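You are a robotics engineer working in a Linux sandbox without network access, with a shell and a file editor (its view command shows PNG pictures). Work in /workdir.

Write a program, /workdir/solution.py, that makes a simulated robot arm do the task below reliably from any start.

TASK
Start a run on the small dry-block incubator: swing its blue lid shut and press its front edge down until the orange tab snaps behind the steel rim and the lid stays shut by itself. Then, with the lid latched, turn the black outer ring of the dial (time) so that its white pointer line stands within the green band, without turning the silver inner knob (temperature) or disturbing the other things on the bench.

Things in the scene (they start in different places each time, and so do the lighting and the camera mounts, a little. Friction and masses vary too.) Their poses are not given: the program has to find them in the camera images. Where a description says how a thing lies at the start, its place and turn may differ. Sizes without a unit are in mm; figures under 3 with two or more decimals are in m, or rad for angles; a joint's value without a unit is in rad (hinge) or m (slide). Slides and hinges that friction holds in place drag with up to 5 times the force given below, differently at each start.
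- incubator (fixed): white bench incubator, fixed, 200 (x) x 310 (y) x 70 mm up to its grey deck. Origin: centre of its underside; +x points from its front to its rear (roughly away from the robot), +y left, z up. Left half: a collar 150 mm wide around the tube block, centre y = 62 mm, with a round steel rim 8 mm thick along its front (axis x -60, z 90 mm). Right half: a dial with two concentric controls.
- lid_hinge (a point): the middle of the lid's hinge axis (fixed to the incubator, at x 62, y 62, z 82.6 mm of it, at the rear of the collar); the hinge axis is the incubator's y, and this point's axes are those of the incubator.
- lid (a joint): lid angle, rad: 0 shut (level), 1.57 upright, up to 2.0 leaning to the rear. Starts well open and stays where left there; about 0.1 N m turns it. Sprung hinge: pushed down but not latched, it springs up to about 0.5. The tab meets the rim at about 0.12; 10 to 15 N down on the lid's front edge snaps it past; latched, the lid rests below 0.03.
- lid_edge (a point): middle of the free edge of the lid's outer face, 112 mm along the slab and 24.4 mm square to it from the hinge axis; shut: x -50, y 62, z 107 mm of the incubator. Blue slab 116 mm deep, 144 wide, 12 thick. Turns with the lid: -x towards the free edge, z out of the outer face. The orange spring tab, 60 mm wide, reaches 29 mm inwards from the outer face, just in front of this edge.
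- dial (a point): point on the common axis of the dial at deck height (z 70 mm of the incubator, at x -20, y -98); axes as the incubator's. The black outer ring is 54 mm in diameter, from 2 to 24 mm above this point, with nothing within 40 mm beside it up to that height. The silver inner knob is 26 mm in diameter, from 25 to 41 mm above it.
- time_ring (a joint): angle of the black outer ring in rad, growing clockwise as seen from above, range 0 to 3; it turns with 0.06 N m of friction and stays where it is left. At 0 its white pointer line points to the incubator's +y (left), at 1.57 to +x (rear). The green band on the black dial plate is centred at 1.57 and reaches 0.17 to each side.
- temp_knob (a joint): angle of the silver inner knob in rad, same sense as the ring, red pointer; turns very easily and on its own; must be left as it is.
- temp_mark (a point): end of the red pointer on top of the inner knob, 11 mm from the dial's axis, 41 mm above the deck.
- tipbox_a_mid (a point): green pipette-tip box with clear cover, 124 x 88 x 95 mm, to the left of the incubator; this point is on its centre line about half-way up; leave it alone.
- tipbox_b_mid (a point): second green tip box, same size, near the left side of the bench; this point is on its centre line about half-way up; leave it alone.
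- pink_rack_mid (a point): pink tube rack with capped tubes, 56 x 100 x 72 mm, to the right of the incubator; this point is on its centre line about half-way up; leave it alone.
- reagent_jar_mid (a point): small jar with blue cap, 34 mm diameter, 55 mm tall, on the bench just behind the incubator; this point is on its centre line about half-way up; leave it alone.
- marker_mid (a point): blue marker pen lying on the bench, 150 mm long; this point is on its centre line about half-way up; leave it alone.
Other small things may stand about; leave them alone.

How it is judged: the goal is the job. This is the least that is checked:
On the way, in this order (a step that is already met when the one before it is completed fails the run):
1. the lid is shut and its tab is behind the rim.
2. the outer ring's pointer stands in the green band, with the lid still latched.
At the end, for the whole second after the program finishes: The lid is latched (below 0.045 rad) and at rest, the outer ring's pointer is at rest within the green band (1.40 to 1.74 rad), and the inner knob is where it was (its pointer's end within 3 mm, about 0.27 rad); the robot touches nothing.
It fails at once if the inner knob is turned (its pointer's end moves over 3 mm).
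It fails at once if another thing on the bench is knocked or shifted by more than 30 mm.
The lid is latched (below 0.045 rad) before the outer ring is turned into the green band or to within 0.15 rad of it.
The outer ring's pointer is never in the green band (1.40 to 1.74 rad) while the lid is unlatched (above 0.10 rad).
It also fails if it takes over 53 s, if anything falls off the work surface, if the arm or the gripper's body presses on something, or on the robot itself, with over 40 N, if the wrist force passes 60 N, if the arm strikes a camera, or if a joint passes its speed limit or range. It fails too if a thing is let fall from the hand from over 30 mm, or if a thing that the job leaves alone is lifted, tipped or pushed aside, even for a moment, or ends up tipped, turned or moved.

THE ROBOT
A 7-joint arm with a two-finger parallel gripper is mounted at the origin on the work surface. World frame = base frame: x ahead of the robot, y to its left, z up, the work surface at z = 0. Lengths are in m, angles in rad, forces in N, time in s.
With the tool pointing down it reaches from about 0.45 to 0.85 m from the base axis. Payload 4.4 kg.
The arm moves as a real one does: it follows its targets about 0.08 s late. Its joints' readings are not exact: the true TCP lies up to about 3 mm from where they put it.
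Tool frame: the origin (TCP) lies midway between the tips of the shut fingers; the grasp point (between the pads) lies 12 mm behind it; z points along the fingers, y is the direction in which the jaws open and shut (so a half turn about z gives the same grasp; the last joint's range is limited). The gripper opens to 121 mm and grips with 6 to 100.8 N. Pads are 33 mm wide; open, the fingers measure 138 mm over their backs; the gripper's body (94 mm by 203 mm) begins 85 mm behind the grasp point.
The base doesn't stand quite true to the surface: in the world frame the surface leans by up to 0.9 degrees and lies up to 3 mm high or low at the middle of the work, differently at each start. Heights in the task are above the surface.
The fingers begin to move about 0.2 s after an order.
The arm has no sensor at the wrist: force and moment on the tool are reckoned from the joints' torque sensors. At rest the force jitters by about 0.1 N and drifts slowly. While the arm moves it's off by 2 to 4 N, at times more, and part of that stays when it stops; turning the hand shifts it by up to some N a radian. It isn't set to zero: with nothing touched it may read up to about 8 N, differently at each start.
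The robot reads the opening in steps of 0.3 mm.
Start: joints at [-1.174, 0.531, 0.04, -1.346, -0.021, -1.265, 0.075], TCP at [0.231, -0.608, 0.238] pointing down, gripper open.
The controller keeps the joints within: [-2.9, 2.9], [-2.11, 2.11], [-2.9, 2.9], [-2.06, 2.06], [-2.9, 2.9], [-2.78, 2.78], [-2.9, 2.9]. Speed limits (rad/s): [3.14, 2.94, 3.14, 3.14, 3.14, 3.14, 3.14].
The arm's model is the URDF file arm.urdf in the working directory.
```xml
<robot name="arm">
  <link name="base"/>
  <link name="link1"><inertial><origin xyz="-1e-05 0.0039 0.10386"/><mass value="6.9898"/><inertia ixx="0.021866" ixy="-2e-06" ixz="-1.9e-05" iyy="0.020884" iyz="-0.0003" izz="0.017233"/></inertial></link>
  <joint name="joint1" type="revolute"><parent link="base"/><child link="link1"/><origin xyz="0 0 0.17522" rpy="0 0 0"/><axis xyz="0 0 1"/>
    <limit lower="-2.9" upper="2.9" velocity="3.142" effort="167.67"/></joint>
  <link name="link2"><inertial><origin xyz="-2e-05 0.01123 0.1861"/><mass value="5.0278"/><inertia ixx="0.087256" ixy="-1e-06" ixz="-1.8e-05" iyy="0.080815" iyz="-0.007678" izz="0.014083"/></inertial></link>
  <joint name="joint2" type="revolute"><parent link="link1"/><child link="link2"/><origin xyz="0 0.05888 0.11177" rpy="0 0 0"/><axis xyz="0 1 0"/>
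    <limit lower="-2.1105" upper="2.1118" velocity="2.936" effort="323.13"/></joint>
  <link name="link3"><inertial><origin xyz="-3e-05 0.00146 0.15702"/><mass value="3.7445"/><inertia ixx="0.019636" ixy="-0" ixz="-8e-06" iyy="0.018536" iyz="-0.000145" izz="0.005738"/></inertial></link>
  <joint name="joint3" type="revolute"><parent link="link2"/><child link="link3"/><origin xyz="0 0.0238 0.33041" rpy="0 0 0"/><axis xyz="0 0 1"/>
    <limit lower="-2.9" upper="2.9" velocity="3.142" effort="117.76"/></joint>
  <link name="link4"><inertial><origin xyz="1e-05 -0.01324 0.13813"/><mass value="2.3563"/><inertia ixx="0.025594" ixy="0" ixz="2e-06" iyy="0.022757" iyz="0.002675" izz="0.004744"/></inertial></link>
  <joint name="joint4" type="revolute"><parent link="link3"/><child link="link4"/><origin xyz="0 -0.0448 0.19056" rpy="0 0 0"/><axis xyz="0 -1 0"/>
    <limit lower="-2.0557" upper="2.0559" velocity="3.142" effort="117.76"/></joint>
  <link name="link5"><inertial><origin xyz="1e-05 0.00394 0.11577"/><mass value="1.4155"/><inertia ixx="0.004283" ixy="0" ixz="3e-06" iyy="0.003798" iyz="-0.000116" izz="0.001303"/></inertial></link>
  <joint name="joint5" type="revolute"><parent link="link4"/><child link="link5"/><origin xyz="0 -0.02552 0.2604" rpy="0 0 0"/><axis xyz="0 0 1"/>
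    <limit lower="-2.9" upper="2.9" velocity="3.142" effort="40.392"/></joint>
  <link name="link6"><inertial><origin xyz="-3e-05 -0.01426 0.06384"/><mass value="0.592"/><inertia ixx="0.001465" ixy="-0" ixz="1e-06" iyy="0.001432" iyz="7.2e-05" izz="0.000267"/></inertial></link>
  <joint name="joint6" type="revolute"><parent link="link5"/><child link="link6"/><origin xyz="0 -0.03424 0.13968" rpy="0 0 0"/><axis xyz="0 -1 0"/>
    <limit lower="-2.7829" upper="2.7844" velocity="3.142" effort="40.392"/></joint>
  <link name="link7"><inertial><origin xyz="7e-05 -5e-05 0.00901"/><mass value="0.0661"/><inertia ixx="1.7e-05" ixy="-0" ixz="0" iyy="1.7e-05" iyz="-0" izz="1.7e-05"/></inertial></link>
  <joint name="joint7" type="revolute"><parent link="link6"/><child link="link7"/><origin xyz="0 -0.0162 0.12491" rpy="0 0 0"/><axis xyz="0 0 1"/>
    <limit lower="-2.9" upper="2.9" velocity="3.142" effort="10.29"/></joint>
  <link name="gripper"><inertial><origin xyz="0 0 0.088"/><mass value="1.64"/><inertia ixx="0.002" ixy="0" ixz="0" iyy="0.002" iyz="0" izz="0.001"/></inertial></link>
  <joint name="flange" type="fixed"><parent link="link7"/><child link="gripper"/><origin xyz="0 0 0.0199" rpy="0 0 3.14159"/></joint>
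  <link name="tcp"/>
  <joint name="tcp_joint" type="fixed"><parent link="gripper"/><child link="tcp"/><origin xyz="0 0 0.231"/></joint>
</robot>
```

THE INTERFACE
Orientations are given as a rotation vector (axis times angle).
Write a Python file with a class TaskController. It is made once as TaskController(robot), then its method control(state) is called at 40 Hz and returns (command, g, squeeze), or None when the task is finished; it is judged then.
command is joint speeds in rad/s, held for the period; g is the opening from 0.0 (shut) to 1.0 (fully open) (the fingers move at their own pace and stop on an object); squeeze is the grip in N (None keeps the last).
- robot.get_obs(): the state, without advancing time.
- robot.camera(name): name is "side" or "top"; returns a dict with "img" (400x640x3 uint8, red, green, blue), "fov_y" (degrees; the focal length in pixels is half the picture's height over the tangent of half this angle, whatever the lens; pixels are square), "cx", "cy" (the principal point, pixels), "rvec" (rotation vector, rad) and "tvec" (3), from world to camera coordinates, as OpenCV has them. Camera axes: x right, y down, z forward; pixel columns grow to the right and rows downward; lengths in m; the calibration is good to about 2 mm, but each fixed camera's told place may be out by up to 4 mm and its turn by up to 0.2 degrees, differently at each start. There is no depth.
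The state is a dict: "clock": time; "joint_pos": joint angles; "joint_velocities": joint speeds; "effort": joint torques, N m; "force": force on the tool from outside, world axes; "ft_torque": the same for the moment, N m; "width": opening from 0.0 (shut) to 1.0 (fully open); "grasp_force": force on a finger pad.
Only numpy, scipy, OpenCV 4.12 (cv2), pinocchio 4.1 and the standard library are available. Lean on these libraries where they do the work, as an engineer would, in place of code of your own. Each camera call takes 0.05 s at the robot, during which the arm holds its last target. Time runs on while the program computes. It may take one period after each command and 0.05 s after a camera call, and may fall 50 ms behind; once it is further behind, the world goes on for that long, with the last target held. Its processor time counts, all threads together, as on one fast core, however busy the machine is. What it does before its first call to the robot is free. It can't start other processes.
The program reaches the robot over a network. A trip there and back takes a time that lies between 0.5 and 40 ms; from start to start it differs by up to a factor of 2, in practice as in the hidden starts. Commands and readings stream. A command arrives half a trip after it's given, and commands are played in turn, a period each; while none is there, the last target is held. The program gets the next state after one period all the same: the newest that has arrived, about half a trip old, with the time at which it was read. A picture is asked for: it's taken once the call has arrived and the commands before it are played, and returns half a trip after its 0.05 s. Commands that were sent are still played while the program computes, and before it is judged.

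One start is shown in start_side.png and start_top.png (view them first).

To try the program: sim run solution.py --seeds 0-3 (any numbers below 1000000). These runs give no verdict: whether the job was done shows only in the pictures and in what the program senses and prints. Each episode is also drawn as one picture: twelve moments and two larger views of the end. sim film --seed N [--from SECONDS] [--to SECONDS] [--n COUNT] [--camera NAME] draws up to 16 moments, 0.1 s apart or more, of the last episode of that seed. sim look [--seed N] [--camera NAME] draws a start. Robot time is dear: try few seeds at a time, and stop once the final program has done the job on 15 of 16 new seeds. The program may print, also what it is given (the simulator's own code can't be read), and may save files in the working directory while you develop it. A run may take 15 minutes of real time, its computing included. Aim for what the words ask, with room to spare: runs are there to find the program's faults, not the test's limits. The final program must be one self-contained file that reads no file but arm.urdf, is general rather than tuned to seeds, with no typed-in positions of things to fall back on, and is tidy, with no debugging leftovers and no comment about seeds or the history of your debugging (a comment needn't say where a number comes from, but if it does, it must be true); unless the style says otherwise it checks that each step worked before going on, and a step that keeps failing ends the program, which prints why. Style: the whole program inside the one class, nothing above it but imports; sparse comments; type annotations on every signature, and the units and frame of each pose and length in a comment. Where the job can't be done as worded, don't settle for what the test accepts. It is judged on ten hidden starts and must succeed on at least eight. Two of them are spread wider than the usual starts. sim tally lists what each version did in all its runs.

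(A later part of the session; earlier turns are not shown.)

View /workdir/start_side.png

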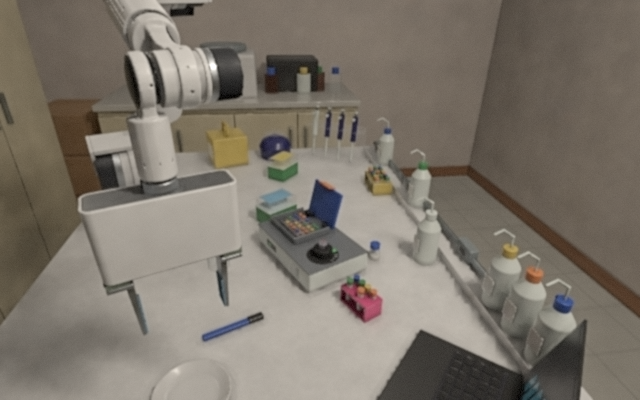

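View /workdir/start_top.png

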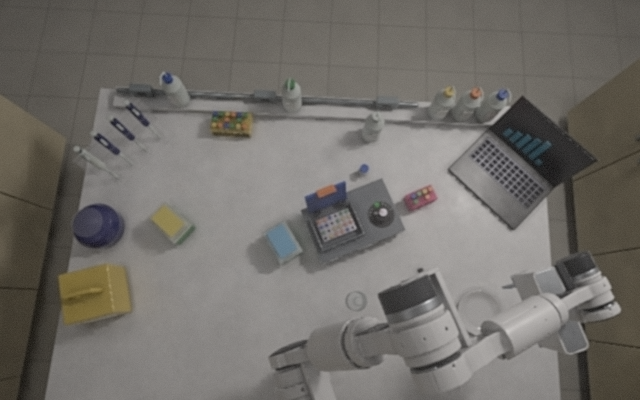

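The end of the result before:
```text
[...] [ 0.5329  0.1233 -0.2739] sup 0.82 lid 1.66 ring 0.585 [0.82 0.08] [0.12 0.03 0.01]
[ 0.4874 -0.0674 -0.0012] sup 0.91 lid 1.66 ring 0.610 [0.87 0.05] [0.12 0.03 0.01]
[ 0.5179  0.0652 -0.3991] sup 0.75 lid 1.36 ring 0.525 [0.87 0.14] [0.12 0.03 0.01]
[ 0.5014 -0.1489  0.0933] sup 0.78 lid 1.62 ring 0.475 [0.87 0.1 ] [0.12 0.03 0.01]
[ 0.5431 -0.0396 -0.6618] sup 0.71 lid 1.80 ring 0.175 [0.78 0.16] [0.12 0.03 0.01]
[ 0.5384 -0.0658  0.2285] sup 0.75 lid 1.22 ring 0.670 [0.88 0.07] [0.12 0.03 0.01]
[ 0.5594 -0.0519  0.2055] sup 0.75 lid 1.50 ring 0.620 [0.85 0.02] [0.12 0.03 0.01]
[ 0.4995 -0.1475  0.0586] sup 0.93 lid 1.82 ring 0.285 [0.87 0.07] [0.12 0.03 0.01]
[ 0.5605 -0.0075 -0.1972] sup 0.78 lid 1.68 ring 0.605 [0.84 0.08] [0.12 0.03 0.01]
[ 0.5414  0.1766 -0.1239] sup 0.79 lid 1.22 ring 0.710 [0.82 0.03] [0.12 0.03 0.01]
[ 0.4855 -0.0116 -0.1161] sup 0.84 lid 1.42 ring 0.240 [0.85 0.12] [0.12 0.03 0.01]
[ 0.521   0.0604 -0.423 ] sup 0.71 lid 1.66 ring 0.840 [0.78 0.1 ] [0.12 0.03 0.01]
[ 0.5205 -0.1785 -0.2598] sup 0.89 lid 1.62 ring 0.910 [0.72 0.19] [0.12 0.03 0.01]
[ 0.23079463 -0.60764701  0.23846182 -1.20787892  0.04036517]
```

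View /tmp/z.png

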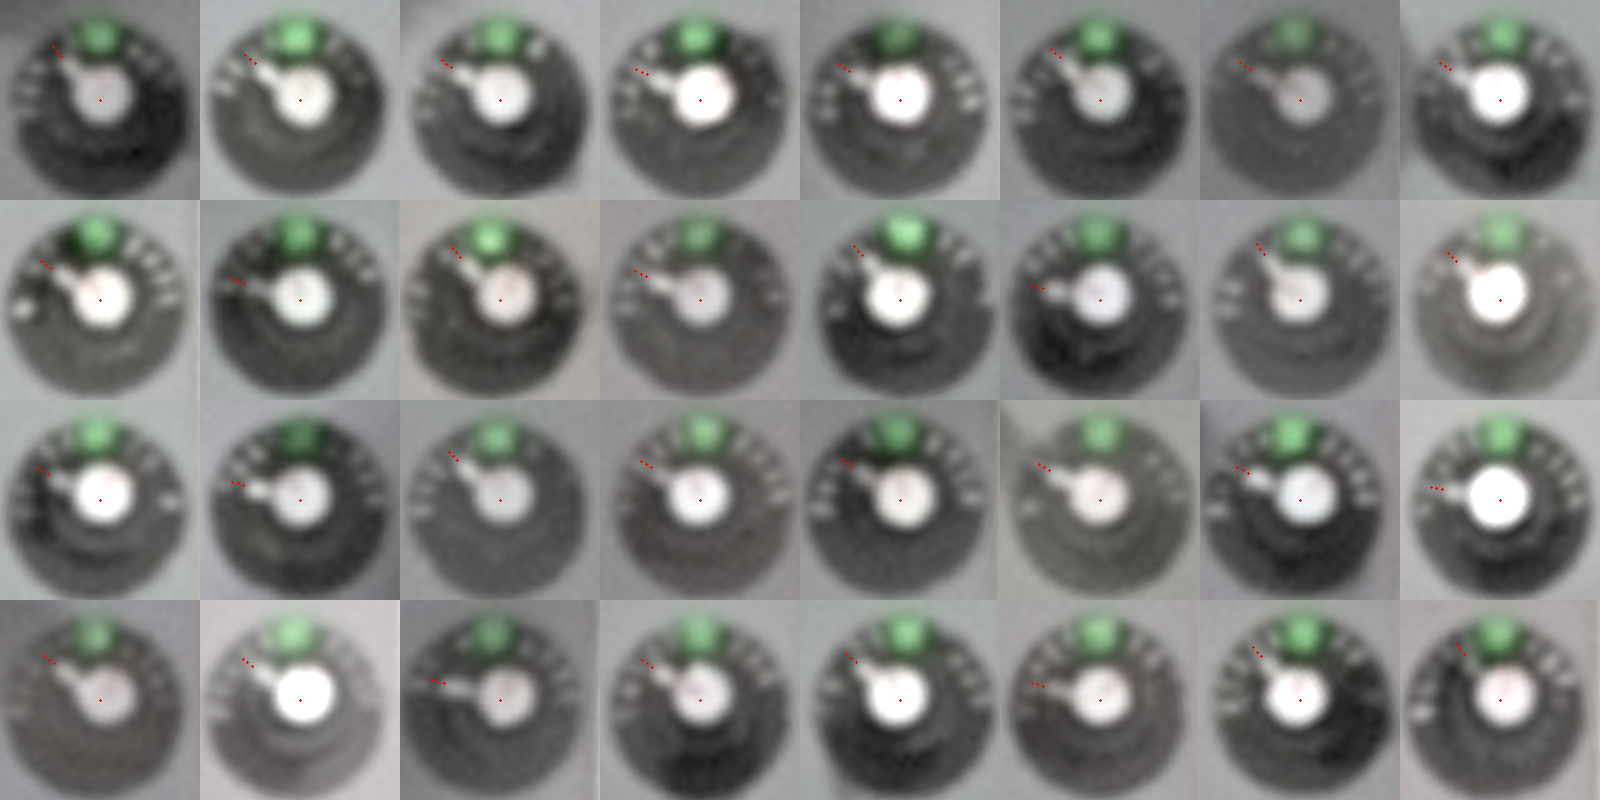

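```bash
cd /workdir; mkdir -p logs; cat > wrap.txt <<'E'

import pickle, time
_Base = TaskController
class TaskController(_Base):
    def __init__(s, robot):
        s.log=[]; s.views=[]
        super().__init__(robot)
    def look(s):
        v=super().look(); s.views.append(v); return v
    def control(s, st):
        out=super().control(st)
        g=s.steps; names=[]
        while g is not None and g.gi_frame is not None:
            names.append(g.gi_code.co_name); g=g.gi_yieldfrom
        s.log.append(dict(t=st['clock'],ph='/'.join(names[1:]),pose=s.pose.copy(),act=s.tool_pose(st['joint_pos']),f=s.force(),m=st['ft_torque'],w=st['width']*121,gf=st['grasp_force'],q=st['joint_pos']))
        if out is None:
            fn='logs/r_%d.pkl'%time.time_ns(); print(fn,'herr %.4f'%s.height_error)
            pickle.dump(dict(log=s.log,views=s.views,place=s.place,side=s.robot.camera('side')),open(fn,'wb'))
        return out
E
cat > show.py <<'E'
import pickle,sys,numpy as np
np.set_printoptions(suppress=True,linewidth=200)
d=pickle.load(open(sys.argv[1],'rb'));n=int(sys.argv[2]);a,b=(map(float,sys.argv[3:5]) if len(sys.argv)>3 else (0,99))
for r in d['log'][::n]:
    if a<=r['t']<=b: print('%.2f %-32s'%(r['t'],r['ph'][:32]),(r['pose'][:3]*1000).round(1),'%.2f'%r['pose'][3],((r['act']-r['pose'])[:4]*1000).round(1),r['f'].round(1),'mz %.2f w %.1f gf %.1f'%(r['m'][2],r['w'],r['gf']))
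E
cat solution.py wrap.txt > dev.py; sim run dev.py --seeds 0 --film; python3 show.py $(ls logs/* | tail -1) 6
```

```text
seed 0: ran (26.56 s, 0.12 s of it while the program computed)
  peaks (forces smoothed over 0.04 s; joint_speed as a share of its limit): {'wrist_N': 29.19, 'joint_speed': 0.48}
  printed:
    Incubator at [ 0.516 -0.128 -0.331], lid 1.62, ring 0.45
    Lid at -0.10
    Ring at 1.58
    Done: lid latched, pointer in the green band
    logs/r_1799214363410866604.pkl herr 0.0036
seed 0 drawn, picture: /workdir/pics/film_33_0.png
1 run
0.00 shut_lid/move/follow             [ 231.  -607.5  238.5] -1.21 [-0.3 -0.1 -0.  -0.4] [0. 0. 0.] mz 0.10 w 120.9 gf 0.0
0.58 shut_lid/move/follow             [ 243.3 -603.1  238.9] -1.19 [-10.3  -3.8  -0.3 -14.4] [-2.  -0.2 -1. ] mz 0.09 w 120.9 gf 0.0
0.73 shut_lid/move/follow             [ 273.  -591.4  239.9] -1.15 [-21.5  -9.1   0.  -30.3] [-1.3  0.4 -1.6] mz 0.15 w 110.9 gf 0.0
0.88 shut_lid/move/follow             [ 317.4 -570.5  241.5] -1.09 [-29.8 -15.   -0.1 -42.4] [-2.6 -1.2  0.1] mz 0.08 w 86.9 gf 0.0
1.03 shut_lid/move/follow             [ 372.3 -538.6  243.5] -1.00 [-35.4 -21.9  -0.4 -52.9] [-1.4  0.1  0. ] mz 0.13 w 62.3 gf 0.0
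1.18 shut_lid/move/follow             [ 432.1 -494.8  245.8] -0.91 [-37.4 -29.3  -0.6 -60.2] [-1.9  0.2 -0.6] mz 0.17 w 37.4 gf 0.0
1.33 shut_lid/move/follow             [ 491.2 -439.8  248.4] -0.80 [-35.8 -35.7  -0.8 -63.9] [-3.2 -0.6 -0.2] mz 0.13 w 12.9 gf 0.0
1.48 shut_lid/move/follow             [ 544.3 -376.5  251. ] -0.70 [-31.1 -40.   -0.8 -63.8] [-2.6 -0.7 -1.2] mz 0.12 w 0.6 gf 0.0
1.63 shut_lid/move/follow             [ 587.6 -309.5  253.5] -0.60 [-24.4 -41.   -0.8 -59.7] [-1.4 -0.4 -0.5] mz 0.08 w 0.6 gf 0.0
1.78 shut_lid/move/follow             [ 619.6 -244.9  255.7] -0.51 [-17.2 -38.2  -0.6 -52.1] [-3.2  0.6 -0.5] mz 0.13 w 0.6 gf 0.0
1.93 shut_lid/move/follow             [ 640.9 -188.5  257.6] -0.43 [-10.6 -31.7  -0.4 -41.2] [-2.4  0.8 -0.7] mz 0.12 w 0.6 gf 0.0
2.08 shut_lid/move/follow             [ 653.3 -145.5  259. ] -0.37 [ -5.5 -22.2  -0.1 -27.7] [-4.7  0.5 -1.8] mz 0.17 w 0.6 gf 0.0
2.23 shut_lid/move/follow             [ 659.4 -119.6  259.8] -0.34 [ -1.9 -10.7   0.3 -12.5] [-5.9  1.4 -1.3] mz 0.22 w 0.6 gf 0.0
2.38 shut_lid/tare/wait               [ 660.8 -112.8  260. ] -0.33 [0.3 0.5 0.5 1.6] [-5.5  0.8 -2.2] mz 0.18 w 0.6 gf 0.0
2.53 shut_lid/tare/wait               [ 660.8 -112.8  260. ] -0.33 [0.2 0.7 0.3 1.3] [-5.7 -0.9 -1.9] mz 0.17 w 0.6 gf 0.0
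2.68 shut_lid/move/follow             [ 660.8 -112.8  259.8] -0.33 [-0.1 -0.8  0.3 -0.9] [0. 0. 0.] mz 0.15 w 0.6 gf 0.0
2.83 shut_lid/move/follow             [ 660.8 -112.8  252.3] -0.33 [ 0.1 -1.   6.7 -1.3] [ 0.  -0.   1.3] mz 0.14 w 0.6 gf 0.0
2.98 shut_lid/move/follow             [ 660.8 -112.8  235.1] -0.33 [ 0.2 -1.  12.3 -1.3] [0.7 0.6 1.7] mz 0.14 w 0.6 gf 0.0
3.13 shut_lid/move/follow             [ 660.8 -112.8  212. ] -0.33 [-0.2 -1.  14.6 -1.3] [ 1.5 -0.8  0.5] mz 0.07 w 0.6 gf 0.0
3.28 shut_lid/move/follow             [ 660.8 -112.8  187.9] -0.33 [-0.5 -1.  14.3 -1.3] [0.3 0.2 2.3] mz 0.15 w 0.6 gf 0.0
3.43 shut_lid/move/follow             [ 660.8 -112.8  168.2] -0.33 [-0.7 -0.9 10.7 -1.2] [-1.3 -0.2  0.5] mz 0.20 w 0.6 gf 0.0
3.58 shut_lid/move/follow             [ 660.8 -112.8  157.2] -0.33 [-0.7 -0.9  4.8 -1.2] [-1.4  1.2  0.7] mz 0.24 w 0.6 gf 0.0
3.73 shut_lid/follow                  [ 660.5 -112.7  155.9] -0.33 [-0.3 -1.  -0.5 -1.2] [-0.8  0.5 -0.5] mz 0.19 w 0.6 gf 0.0
3.88 shut_lid/follow                  [ 658.5 -112.   157. ] -0.33 [ 1.4 -1.4 -1.3 -1.1] [-0.6  0.1  0.2] mz 0.19 w 0.6 gf 0.0
4.03 shut_lid/follow                  [ 654.3 -110.5  159.2] -0.33 [ 2.7 -1.6 -1.6 -0.7] [-1.   1.1  0.7] mz 0.21 w 0.6 gf 0.0
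4.18 shut_lid/follow                  [ 648.2 -108.4  162.2] -0.33 [ 4.  -1.7 -1.8 -0.2] [-0.3  1.2  0.5] mz 0.20 w 0.6 gf 0.0
4.33 shut_lid/follow                  [ 640.  -105.6  165.6] -0.33 [ 5.2 -1.9 -2.   0. ] [ 0.1  0.7 -0.4] mz 0.17 w 0.6 gf 0.0
4.48 shut_lid/follow                  [ 630.8 -102.4  169. ] -0.33 [ 5.5 -2.  -1.9  0. ] [0.2 0.4 0.5] mz 0.15 w 0.6 gf 0.0
4.63 shut_lid/follow                  [621.7 -99.3 171.9] -0.33 [ 6.  -2.1 -1.3  0.1] [ 0.7 -0.5 -0. ] mz 0.17 w 0.6 gf 0.6
4.78 shut_lid/follow                  [611.4 -95.8 173.8] -0.33 [ 6.6 -2.4 -1.  -0. ] [ 0.9 -0.8 -0.2] mz 0.17 w 0.6 gf 0.6
4.93 shut_lid/follow                  [600.2 -91.9 174.4] -0.33 [ 7.  -2.5 -0.1 -0. ] [ 1.5  0.2 -0.5] mz 0.17 w 0.6 gf 0.6
5.08 shut_lid/follow                  [588.6 -87.9 173.4] -0.33 [ 7.2 -2.6  1.   0. ] [ 1.4 -0.7  0.4] mz 0.14 w 0.6 gf 0.6
5.23 shut_lid/follow                  [577.2 -84.  170.7] -0.33 [ 7.1 -2.5  2.   0. ] [ 1.1 -1.4  1.7] mz 0.15 w 0.6 gf 0.6
5.38 shut_lid/follow                  [566.3 -80.3 166.6] -0.33 [ 6.6 -2.4  2.8  0.1] [1.4 0.1 1.6] mz 0.17 w 0.6 gf 0.6
5.53 shut_lid/follow                  [556.5 -76.9 161.4] -0.33 [ 5.9 -2.1  3.4  0.1] [ 2.  -1.6  1.1] mz 0.11 w 0.6 gf 0.6
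5.68 shut_lid/follow                  [548.1 -74.  155.5] -0.33 [ 5.  -1.8  3.7 -0. ] [ 1.6 -1.5  1.2] mz 0.12 w 0.6 gf 0.6
5.83 shut_lid/follow                  [541.2 -71.6 149.5] -0.33 [ 4.  -1.5  3.6  0. ] [1.9 0.  1. ] mz 0.15 w 0.6 gf 0.7
5.98 shut_lid/follow                  [535.9 -69.8 144.1] -0.33 [ 3.1 -1.1  3.2  0. ] [ 2.2 -0.5  2. ] mz 0.13 w 0.6 gf 0.7
6.13 shut_lid/follow                  [532.1 -68.5 139.6] -0.33 [ 2.2 -0.7  2.6  0.1] [1.8 0.1 0.6] mz 0.15 w 0.6 gf 0.7
6.28 shut_lid/follow                  [529.8 -67.7 136.4] -0.33 [ 1.3 -0.5  1.7  0.1] [ 2.4 -0.   0.7] mz 0.11 w 0.6 gf 0.7
6.43 shut_lid/follow                  [528.7 -67.3 135. ] -0.33 [ 0.5 -0.2  0.7  0.1] [2.6 0.1 1.5] mz 0.12 w 0.6 gf 0.7
6.58 shut_lid                         [527.7 -67.  133.1] -0.33 [ 1.  -0.3  1.6  0.1] [2.2 0.2 2.3] mz 0.14 w 0.6 gf 0.7
6.73 shut_lid                         [526.3 -66.5 130.5] -0.33 [ 1.2 -0.4  2.2  0. ] [2.5 0.5 1.9] mz 0.14 w 0.6 gf 0.7
6.88 shut_lid                         [525.  -66.  127.8] -0.33 [ 1.  -0.3  2.1  0.1] [2.  1.2 1.7] mz 0.16 w 0.6 gf 0.7
7.03 shut_lid                         [523.7 -65.6 125.1] -0.33 [ 0.9 -0.2  1.9  0.2] [1.5 0.6 1.5] mz 0.17 w 0.6 gf 0.7
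7.18 shut_lid                         [522.6 -65.2 122.3] -0.33 [ 0.8 -0.2  1.8  0.2] [1.4 1.5 2.4] mz 0.18 w 0.6 gf 0.7
7.33 shut_lid                         [521.5 -64.8 119.5] -0.33 [ 0.7 -0.2  1.7  0.2] [1.8 0.8 1.8] mz 0.15 w 0.6 gf 0.7
7.48 shut_lid                         [520.7 -64.5 117.2] -0.33 [ 0.9 -0.2  2.   0.1] [1.9 0.1 6.5] mz 0.12 w 0.6 gf 3.1
7.63 shut_lid                         [519.8 -64.2 114.6] -0.33 [ 0.9 -0.2  2.   0.1] [3.  1.3 2.9] mz 0.13 w 0.6 gf 1.2
7.78 shut_lid                         [518.9 -63.9 111.7] -0.33 [-0.4 -0.1  1.4  0.1] [1.5 2.1 0. ] mz 0.12 w 0.6 gf 0.0
7.93 shut_lid                         [518.3 -63.7 109.4] -0.33 [-0.5 -0.1  1.2  0.1] [-2.8  2.1 24.4] mz 0.11 w 0.6 gf 12.0
8.08 shut_lid                         [518.3 -63.7 109.4] -0.33 [-0.4 -0.1  1.2 -0. ] [-4.8  1.7 29.2] mz 0.12 w 0.6 gf 14.3
8.23 shut_lid/move/follow             [518.3 -63.7 109.8] -0.33 [-0.5 -0.   0.8 -0. ] [-4.6  1.5 27.4] mz 0.13 w 0.6 gf 13.4
8.38 shut_lid/move/follow             [518.3 -63.7 115.1] -0.33 [-0.4  0.  -4.1 -0.1] [1.7 1.2 0.6] mz 0.11 w 0.6 gf 0.1
8.53 shut_lid/move/follow             [518.3 -63.7 124.5] -0.33 [-1.5  0.1 -7.8 -0.1] [ 1.8  1.4 -0.1] mz 0.10 w 0.6 gf 0.0
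8.68 shut_lid/move/follow             [518.3 -63.7 133.8] -0.33 [-0.3  0.  -5.9 -0.1] [0.3 0.3 0.5] mz 0.15 w 0.6 gf 0.0
8.83 shut_lid/move/follow             [518.3 -63.7 139.1] -0.33 [ 0.2 -0.  -2.3 -0.1] [0.4 0.8 1. ] mz 0.15 w 0.6 gf 0.0
8.98 shut_lid/move/follow             [518.3 -63.7 146.2] -0.33 [ 0.1  0.  -6.1 -0. ] [0.3 0.3 0.4] mz 0.16 w 0.6 gf 0.0
9.13 shut_lid/move/follow             [518.3 -63.7 174.7] -0.33 [ -1.4   0.1 -21.   -0.1] [-0.8  0.1 -0.8] mz 0.18 w 0.6 gf 0.0
9.28 shut_lid/move/follow             [518.3 -63.7 203.3] -0.33 [ -0.1   0.  -16.7  -0.1] [-0.  -0.2  3.6] mz 0.15 w 0.6 gf 0.0
9.43 park_and_look/park/move/follow   [518.5 -62.3 210.2] -0.33 [ 0.9 -1.4 -0.3 -3.4] [-0.6  0.1  2.7] mz 0.19 w 0.6 gf 0.0
9.58 park_and_look/park/move/follow   [520.5 -40.7 212.9] -0.28 [ -1.6 -16.6  -1.6 -40.3] [-1.1 -2.6  1. ] mz 0.17 w 0.6 gf 0.0
9.73 park_and_look/park/move/follow   [521.8   4.  218.4] -0.17 [ -1.3 -31.2  -5.2 -75.1] [ 0.6 -3.3  0.6] mz 0.09 w 0.6 gf 0.0
9.88 park_and_look/park/move/follow   [517.3  66.  226.1] -0.01 [  3.2 -40.9  -6.6 -99.4] [-1.  -3.1  1.7] mz 0.17 w 0.6 gf 0.0
10.03 park_and_look/park/move/follow   [503.1 135.8 235. ] 0.16 [   9.8  -44.3   -7.1 -110.5] [-1.7 -0.1 -0.3] mz 0.27 w 0.6 gf 0.0
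10.18 park_and_look/park/move/follow   [479.5 203.1 243.9] 0.33 [  15.3  -41.    -6.8 -107.1] [-0.6 -2.   1. ] mz 0.19 w 0.6 gf 0.0
10.33 park_and_look/park/move/follow   [451.7 258.4 251.6] 0.48 [ 16.9 -32.2  -5.9 -89.6] [-1.1 -2.   1.7] mz 0.19 w 0.6 gf 0.0
10.48 park_and_look/park/move/follow   [427.6 296.1 257.1] 0.59 [ 13.2 -20.2  -4.4 -60.4] [-2.1 -0.7  1.2] mz 0.22 w 0.6 gf 0.0
10.63 park_and_look/park/move/follow   [414.9 313.4 259.8] 0.65 [  5.   -7.1  -2.5 -23.2] [-1.8 -3.6  1.9] mz 0.22 w 0.6 gf 0.0
10.78 park_and_look/park/wait          [414.  314.6 260. ] 0.65 [-1.2  1.2 -0.9  2.7] [-2.5 -3.5  2.5] mz 0.24 w 0.6 gf 0.0
11.24 turn_ring/move/follow            [417.  310.5 259.2] 0.63 [-2.5  3.4  0.7 15.1] [-2.8 -3.5  1.4] mz 0.27 w 0.6 gf 0.0
11.39 turn_ring/move/follow            [431.8 288.9 255. ] 0.55 [-10.2  16.    4.1  61.3] [-3.5 -1.6  1.7] mz 0.26 w 1.7 gf 0.0
11.54 turn_ring/move/follow            [455.3 248.9 247.6] 0.39 [-15.1  27.6   6.3 102.5] [-1.6 -1.3  1.6] mz 0.19 w 22.3 gf 0.0
11.69 turn_ring/move/follow            [481.3 191.8 237.5] 0.18 [-15.7  38.    7.8 134.9] [-1.3 -1.9  2.1] mz 0.19 w 46.9 gf 0.0
11.84 turn_ring/move/follow            [502.7 121.  225.6] -0.06 [-11.9  45.7   8.8 156.3] [-0.7 -1.7  0.7] mz 0.17 w 71.7 gf 0.0
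11.99 turn_ring/move/follow            [514.2  42.8 212.9] -0.33 [ -5.1  49.2   9.1 164.8] [ 0.4 -0.2  0.2] mz 0.16 w 88.9 gf 0.0
12.14 turn_ring/move/follow            [513.7 -35.1 200.3] -0.59 [  2.4  47.5   8.8 159.7] [ 2.  -0.3  0.6] mz 0.11 w 90.0 gf 0.0
12.29 turn_ring/move/follow            [ 503.1 -104.7  188.9] -0.83 [  8.1  41.    7.9 141.6] [1.9 1.6 0.9] mz 0.19 w 90.0 gf 0.0
12.44 turn_ring/move/follow            [ 487.6 -159.7  179.6] -1.02 [ 10.1  30.9   6.4 112. ] [3.4 1.5 0.5] mz 0.17 w 90.0 gf 0.0
12.59 turn_ring/move/follow            [ 473.4 -196.6  173.2] -1.15 [ 8.1 18.9  4.5 73.1] [3.7 1.3 1.1] mz 0.18 w 90.0 gf 0.0
12.74 turn_ring/move/follow            [ 465.7 -213.5  170.2] -1.21 [ 3.2  6.1  2.3 28. ] [3.7 0.8 1.3] mz 0.19 w 90.0 gf 0.0
12.89 turn_ring/tare/wait              [ 465.2 -214.7  170. ] -1.22 [-0.7 -1.8  0.5 -2.4] [5.  0.9 1.4] mz 0.16 w 90.0 gf 0.0
13.04 turn_ring/tare/wait              [ 465.2 -214.7  170. ] -1.22 [-0.  -0.7  0.5 -0.9] [5.7 1.2 1.6] mz 0.13 w 90.0 gf 0.0
13.19 turn_ring/move/follow            [ 465.2 -214.7  168. ] -1.22 [0.2 0.1 2.2 0.6] [-0.  -0.1  0.4] mz 0.13 w 90.0 gf 0.0
13.34 turn_ring/move/follow            [ 465.2 -214.7  158.2] -1.22 [0.5 0.  7.5 0.8] [-1.9 -0.9  0.9] mz 0.09 w 90.0 gf 0.0
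13.49 turn_ring/move/follow            [ 465.2 -214.7  141.9] -1.22 [ 0.3  0.1 10.7  0.8] [-3.4  0.4  0.3] mz 0.17 w 90.0 gf 0.0
13.64 turn_ring/move/follow            [ 465.2 -214.7  122.5] -1.22 [ 0.   0.2 11.8  0.8] [-1.8 -2.1 -1. ] mz 0.05 w 90.0 gf 0.0
13.79 turn_ring/move/follow            [ 465.2 -214.7  103.7] -1.22 [-0.2  0.3 10.6  0.8] [-0.8 -0.5 -0.5] mz 0.13 w 90.0 gf 0.0
13.94 turn_ring/move/follow            [ 465.2 -214.7   89.3] -1.22 [-0.4  0.4  7.4  0.8] [-3.5  0.3 -0.7] mz 0.17 w 90.0 gf 0.0
14.09 turn_ring/move/follow            [ 465.2 -214.7   82.1] -1.22 [-0.3  0.4  2.9  0.8] [-2.7  0.8 -0.7] mz 0.18 w 90.0 gf 0.0
14.24 turn_ring/grip_ring/tare/wait    [ 465.2 -214.7   81.6] -1.22 [-0.2  0.1 -0.3  0.4] [-2.6  0.6 -0.2] mz 0.17 w 90.0 gf 0.0
14.39 turn_ring/grip_ring/tare/wait    [ 465.2 -214.7   81.6] -1.22 [-0.1 -0.1 -0.2  0.1] [-2.5  0.5  0.1] mz 0.16 w 90.0 gf 0.0
14.54 turn_ring/grip_ring              [ 465.2 -214.7   81.6] -1.22 [-0.  -0.1  0.   0.1] [-0.1 -0.1 -0. ] mz 0.17 w 90.0 gf 0.0
14.69 turn_ring/grip_ring              [ 465.2 -214.7   81.6] -1.22 [-0.  -0.1  0.   0.2] [-0.1 -0.1 -0.2] mz 0.15 w 88.9 gf 0.0
14.84 turn_ring/grip_ring              [ 465.2 -214.7   81.6] -1.22 [-0.  -0.1  0.   0.2] [-0.1 -0.1 -0.1] mz 0.15 w 68.0 gf 0.0
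14.99 turn_ring/grip_ring              [ 464.7 -214.8   81.6] -1.22 [-2.3 -0.8 -0.1 -0.7] [-6.3 -2.3  2.5] mz 0.26 w 53.4 gf 12.0
15.14 turn_ring/grip_ring              [ 464.3 -215.    81.6] -1.22 [-1.9 -0.6 -0.1 -1.3] [-4.5 -0.9  1.2] mz 0.27 w 53.4 gf 12.0
15.29 turn_ring/grip_ring              [ 463.9 -215.1   81.6] -1.22 [-1.5 -0.5 -0.1 -1.1] [-4.7 -1.1  1.3] mz 0.22 w 53.4 gf 12.0
15.44 turn_ring/grip_ring              [ 463.5 -215.2   81.6] -1.22 [-1.2 -0.4 -0.1 -0.9] [-4.9 -1.2  1. ] mz 0.20 w 53.4 gf 12.0
15.59 turn_ring/grip_ring              [ 463.1 -215.4   81.6] -1.22 [-0.8 -0.2 -0.1 -0.7] [-4.9 -1.3  0.8] mz 0.19 w 53.4 gf 12.0
15.74 turn_ring/grip_ring              [ 462.8 -215.5   81.6] -1.22 [-0.4 -0.1 -0.1 -0.4] [-4.5 -1.1  0.5] mz 0.17 w 53.4 gf 12.0
15.89 turn_ring/grip_ring              [ 462.4 -215.7   81.6] -1.22 [-0.1  0.  -0.1 -0.2] [-4.4 -0.9 -0.1] mz 0.15 w 53.4 gf 12.0
16.04 turn_ring/grip_ring              [ 462.2 -215.8   81.6] -1.22 [ 0.2  0.1 -0.1 -0. ] [-3.7 -0.6 -0.9] mz 0.15 w 53.4 gf 12.0
16.19 turn_ring/grip_ring              [ 462.  -215.8   81.6] -1.22 [ 0.4  0.2 -0.   0.1] [-3.  -0.2 -1.7] mz 0.12 w 53.4 gf 12.0
16.34 turn_ring/release_ring           [ 461.9 -215.8   81.6] -1.22 [ 0.4  0.2 -0.   0.2] [-2.4  0.1 -2.4] mz 0.13 w 53.4 gf 12.0
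16.49 turn_ring/release_ring           [ 461.9 -215.8   81.6] -1.22 [0.6 0.1 0.  0.4] [ 0.3  0.3 -0.4] mz 0.17 w 54.6 gf 0.0
16.64 turn_ring/release_ring           [ 461.9 -215.8   81.6] -1.22 [1.1 0.  0.2 0.5] [ 0.2  0.3 -0.9] mz 0.18 w 75.4 gf 0.0
16.79 turn_ring/move/follow            [ 461.9 -215.8   81.6] -1.19 [  1.1   0.    0.2 -18.7] [ 0.3  0.1 -1.5] mz 0.15 w 83.7 gf 0.0
16.94 turn_ring/move/follow            [ 461.9 -215.8   81.6] -1.11 [  0.8   0.1   0.2 -56.5] [ 0.8 -1.1 -1.4] mz 0.09 w 84.0 gf 0.0
17.09 turn_ring/move/follow            [ 461.9 -215.8   81.6] -0.97 [  0.8   0.1   0.2 -90.8] [ 0.4 -0.1  0.8] mz 0.15 w 84.0 gf 0.0
17.24 turn_ring/move/follow            [ 461.9 -215.8   81.6] -0.78 [   0.8    0.1    0.2 -117.5] [-1.2 -1.3 -0.7] mz 0.10 w 84.0 gf 0.0
17.39 turn_ring/move/follow            [ 461.9 -215.8   81.6] -0.56 [   0.8    0.1    0.2 -134.3] [-0.9 -2.6 -1.2] mz 0.04 w 84.0 gf 0.0
17.54 turn_ring/move/follow            [ 461.9 -215.8   81.6] -0.34 [   0.8    0.1    0.2 -139.8] [-3.4 -3.1 -2.8] mz 0.09 w 84.0 gf 0.0
17.69 turn_ring/move/follow            [ 461.9 -215.8   81.6] -0.12 [   0.8    0.1    0.2 -133.6] [-5.1 -1.9 -2. ] mz 0.20 w 84.0 gf 0.0
17.84 turn_ring/move/follow            [ 461.9 -215.8   81.6] 0.07 [   0.8    0.1    0.2 -116.2] [-5.1 -1.1 -0.8] mz 0.24 w 84.0 gf 0.0
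17.99 turn_ring/move/follow            [ 461.9 -215.8   81.6] 0.22 [  0.8   0.1   0.2 -89.1] [-4.1 -3.1  0.2] mz 0.17 w 84.0 gf 0.0
18.14 turn_ring/move/follow            [ 461.9 -215.8   81.6] 0.32 [  0.8   0.1   0.2 -54.4] [-3.5 -3.5 -0.1] mz 0.14 w 84.0 gf 0.0
18.29 turn_ring/move/follow            [ 461.9 -215.8   81.6] 0.35 [  0.8   0.1   0.2 -15.2] [-3.9 -4.8 -1. ] mz 0.17 w 84.0 gf 0.0
18.44 turn_ring/grip_ring/tare/wait    [ 461.9 -215.8   81.6] 0.35 [ 0.6  0.1  0.2 -0.2] [-4.3 -5.7 -0.8] mz 0.18 w 84.0 gf 0.0
18.59 turn_ring/grip_ring/tare/wait    [ 461.9 -215.8   81.6] 0.35 [0.5 0.1 0.2 0.2] [-4.2 -5.7 -0.6] mz 0.17 w 84.0 gf 0.0
18.74 turn_ring/grip_ring              [ 461.9 -215.8   81.6] 0.35 [0.4 0.1 0.2 0.2] [-0.1  0.  -0. ] mz 0.18 w 84.0 gf 0.0
18.89 turn_ring/grip_ring              [ 461.9 -215.8   81.6] 0.35 [0.4 0.1 0.2 0.2] [ 0.1  0.  -0. ] mz 0.19 w 77.4 gf 0.0
19.04 turn_ring/grip_ring              [ 462.  -216.1   81.6] 0.35 [ 0.5 -0.2  0.3  0.7] [  4.1 -16.2  -1.9] mz 0.08 w 54.0 gf 8.8
19.19 turn_ring/grip_ring              [ 462.  -216.2   81.6] 0.35 [ 0.6 -0.6  0.4  0.6] [ 3.6 -1.8 -2. ] mz 0.13 w 53.4 gf 12.0
19.34 turn_ring/wait                   [ 462.1 -216.3   81.6] 0.35 [ 0.5 -0.4  0.3  0.6] [ 4.1 -2.1 -0.2] mz 0.13 w 53.4 gf 12.0
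19.49 turn_ring/wait                   [ 462.1 -216.3   81.6] 0.35 [ 0.5 -0.5  0.3  0.4] [ 4.4 -2.5  1.2] mz 0.16 w 52.9 gf 45.0
19.64 turn_ring/wait                   [ 462.1 -216.3   81.6] 0.35 [ 0.5 -0.4  0.3  0.4] [ 4.6 -2.7  2.2] mz 0.17 w 52.9 gf 45.0
19.79 turn_ring                        [ 462.2 -216.4   81.6] 0.34 [ 0.4 -0.4  0.3  9. ] [ 4.6 -2.8  3.1] mz 0.26 w 52.9 gf 45.0
19.94 turn_ring                        [ 462.4 -216.5   81.6] 0.31 [ 0.2 -0.3  0.3 24.2] [ 4.2 -2.5  4.9] mz 0.26 w 52.9 gf 45.0
20.09 turn_ring                        [ 462.5 -216.5   81.6] 0.25 [ 0.1 -0.2  0.3 39.2] [ 4.2 -0.7  5.9] mz 0.24 w 52.9 gf 45.0
20.24 turn_ring                        [ 462.6 -216.6   81.6] 0.17 [-0.  -0.2  0.3 52.4] [ 3.3 -0.9  5.7] mz 0.28 w 52.9 gf 45.0
20.39 turn_ring                        [ 462.7 -216.6   81.6] 0.07 [-0.1 -0.2  0.3 63.1] [ 3.5 -1.   6.8] mz 0.27 w 52.9 gf 45.0
20.54 turn_ring                        [ 462.8 -216.6   81.6] -0.05 [-0.2 -0.1  0.3 70.9] [ 4.6 -0.2  6.4] mz 0.17 w 52.9 gf 45.0
20.69 turn_ring                        [ 463.  -216.6   81.6] -0.17 [-0.4 -0.1  0.3 75.1] [4.4 1.2 6.4] mz 0.21 w 52.9 gf 45.0
20.84 turn_ring                        [ 463.1 -216.5   81.6] -0.29 [-0.5 -0.2  0.3 75.7] [3.3 1.5 8.3] mz 0.24 w 52.9 gf 45.0
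20.99 turn_ring                        [ 463.2 -216.5   81.6] -0.41 [-0.5 -0.2  0.3 72.7] [3.  2.3 8.2] mz 0.26 w 52.9 gf 45.0
21.14 turn_ring                        [ 463.3 -216.4   81.6] -0.52 [-0.6 -0.3  0.3 66.1] [3.5 3.2 8.2] mz 0.25 w 52.9 gf 45.0
21.29 turn_ring                        [ 463.4 -216.3   81.6] -0.61 [-0.7 -0.4  0.2 56.4] [3.3 4.5 8.7] mz 0.29 w 52.9 gf 45.0
21.44 turn_ring                        [ 463.5 -216.1   81.6] -0.68 [-0.8 -0.5  0.3 43.8] [3.9 5.4 8.8] mz 0.29 w 52.9 gf 45.0
21.59 turn_ring                        [ 463.6 -216.    81.6] -0.74 [-0.9 -0.7  0.3 29.1] [4.8 5.  7.5] mz 0.26 w 52.9 gf 45.0
21.74 turn_ring                        [ 463.7 -215.8   81.6] -0.76 [-1.1 -0.8  0.2 12.9] [4.9 5.5 7.4] mz 0.29 w 52.9 gf 45.0
21.89 turn_ring/wait                   [ 463.8 -215.7   81.6] -0.77 [-1.1 -0.9  0.2 -0.7] [4.5 3.9 8.1] mz 0.28 w 52.9 gf 45.0
22.04 turn_ring/wait                   [ 463.8 -215.7   81.6] -0.77 [-1.1 -0.9  0.2 -2.1] [4.4 4.1 8.2] mz 0.27 w 52.9 gf 45.0
22.19 turn_ring/release_ring           [ 463.8 -215.7   81.6] -0.77 [-1.1 -0.9  0.2 -2.1] [4.4 4.1 8.2] mz 0.28 w 52.9 gf 45.0
22.34 turn_ring/release_ring           [ 463.8 -215.7   81.6] -0.77 [-1.6 -0.5  0.  -2.6] [3.8 6.5 0. ] mz 0.18 w 56.3 gf 0.0
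22.49 turn_ring/release_ring           [ 463.8 -215.7   81.6] -0.77 [-1.7  0.  -0.5 -2. ] [ 3.7  6.7 -0.4] mz 0.19 w 78.3 gf 0.0
22.64 turn_ring/move/follow            [ 463.8 -215.7   98.8] -0.77 [ -2.1   0.6 -16.   -1.2] [ 3.5  6.  -3.4] mz 0.13 w 83.7 gf 0.0
22.79 turn_ring/move/follow            [ 463.8 -215.7  139.5] -0.77 [ -2.6   0.9 -29.8  -1. ] [ 4.3  6.6 -1.9] mz 0.16 w 84.0 gf 0.0
22.94 turn_ring/move/follow            [ 463.8 -215.7  177.8] -0.77 [ -0.8   0.4 -23.2  -0.7] [3.2 5.1 1. ] mz 0.11 w 84.0 gf 0.0
23.09 park_and_look/park/move/follow   [ 463.9 -215.5  190. ] -0.77 [ 0.4 -0.3 -3.1 -1.3] [3.2 2.8 3.2] mz 0.03 w 84.0 gf 0.0
23.24 park_and_look/park/move/follow   [ 470.3 -201.9  191.9] -0.73 [ -5.3 -10.8  -1.1 -30.7] [1.5 2.8 0.4] mz 0.11 w 84.0 gf 0.0
23.39 park_and_look/park/move/follow   [ 483.9 -168.3  196.5] -0.64 [-10.4 -23.5  -4.7 -64.6] [ 1.6  2.9 -0.4] mz 0.12 w 84.0 gf 0.0
23.54 park_and_look/park/move/follow   [ 499.8 -116.1  203.4] -0.50 [-11.  -35.   -6.6 -92.6] [ 3.2  2.8 -0.2] mz 0.08 w 84.0 gf 0.0
23.69 park_and_look/park/move/follow   [511.9 -48.5 212. ] -0.32 [  -7.6  -44.    -7.5 -113. ] [-0.6  1.9  2.2] mz 0.17 w 84.0 gf 0.0
23.84 park_and_look/park/move/follow   [514.6  28.6 221.7] -0.13 [  -1.   -49.1   -8.  -124.2] [ 2.5  3.  -1.2] mz 0.11 w 84.0 gf 0.0
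23.99 park_and_look/park/move/follow   [505.2 107.6 231.6] 0.08 [   6.8  -49.    -8.1 -125.2] [ 1.4  2.1 -1.2] mz 0.13 w 84.0 gf 0.0
24.14 park_and_look/park/move/follow   [485.3 180.3 241. ] 0.27 [  13.   -43.9   -7.6 -116. ] [1.5 3.3 0.5] mz 0.14 w 84.0 gf 0.0
24.29 park_and_look/park/move/follow   [459.7 240.3 249.2] 0.43 [ 15.5 -34.9  -6.7 -97.3] [-0.5  0.8  0.3] mz 0.24 w 84.0 gf 0.0
24.44 park_and_look/park/move/follow   [435.3 283.4 255.3] 0.55 [ 13.7 -23.9  -5.4 -70.7] [-2.4  0.4  1.2] mz 0.28 w 84.0 gf 0.0
24.59 park_and_look/park/move/follow   [418.7 308.2 259. ] 0.63 [  7.8 -12.3  -3.8 -38.3] [-1.   3.   1.2] mz 0.19 w 84.0 gf 0.0
24.74 park_and_look/park/wait          [414.  314.6 260. ] 0.65 [ 0.  -0.9 -1.9 -3.7] [-4.1  1.5  0.5] mz 0.33 w 84.0 gf 0.0
24.89                                  [414.  314.6 260. ] 0.65 [-0.9  0.6 -0.9  1.7] [-2.6  0.6 -0.1] mz 0.32 w 84.0 gf 0.0
```

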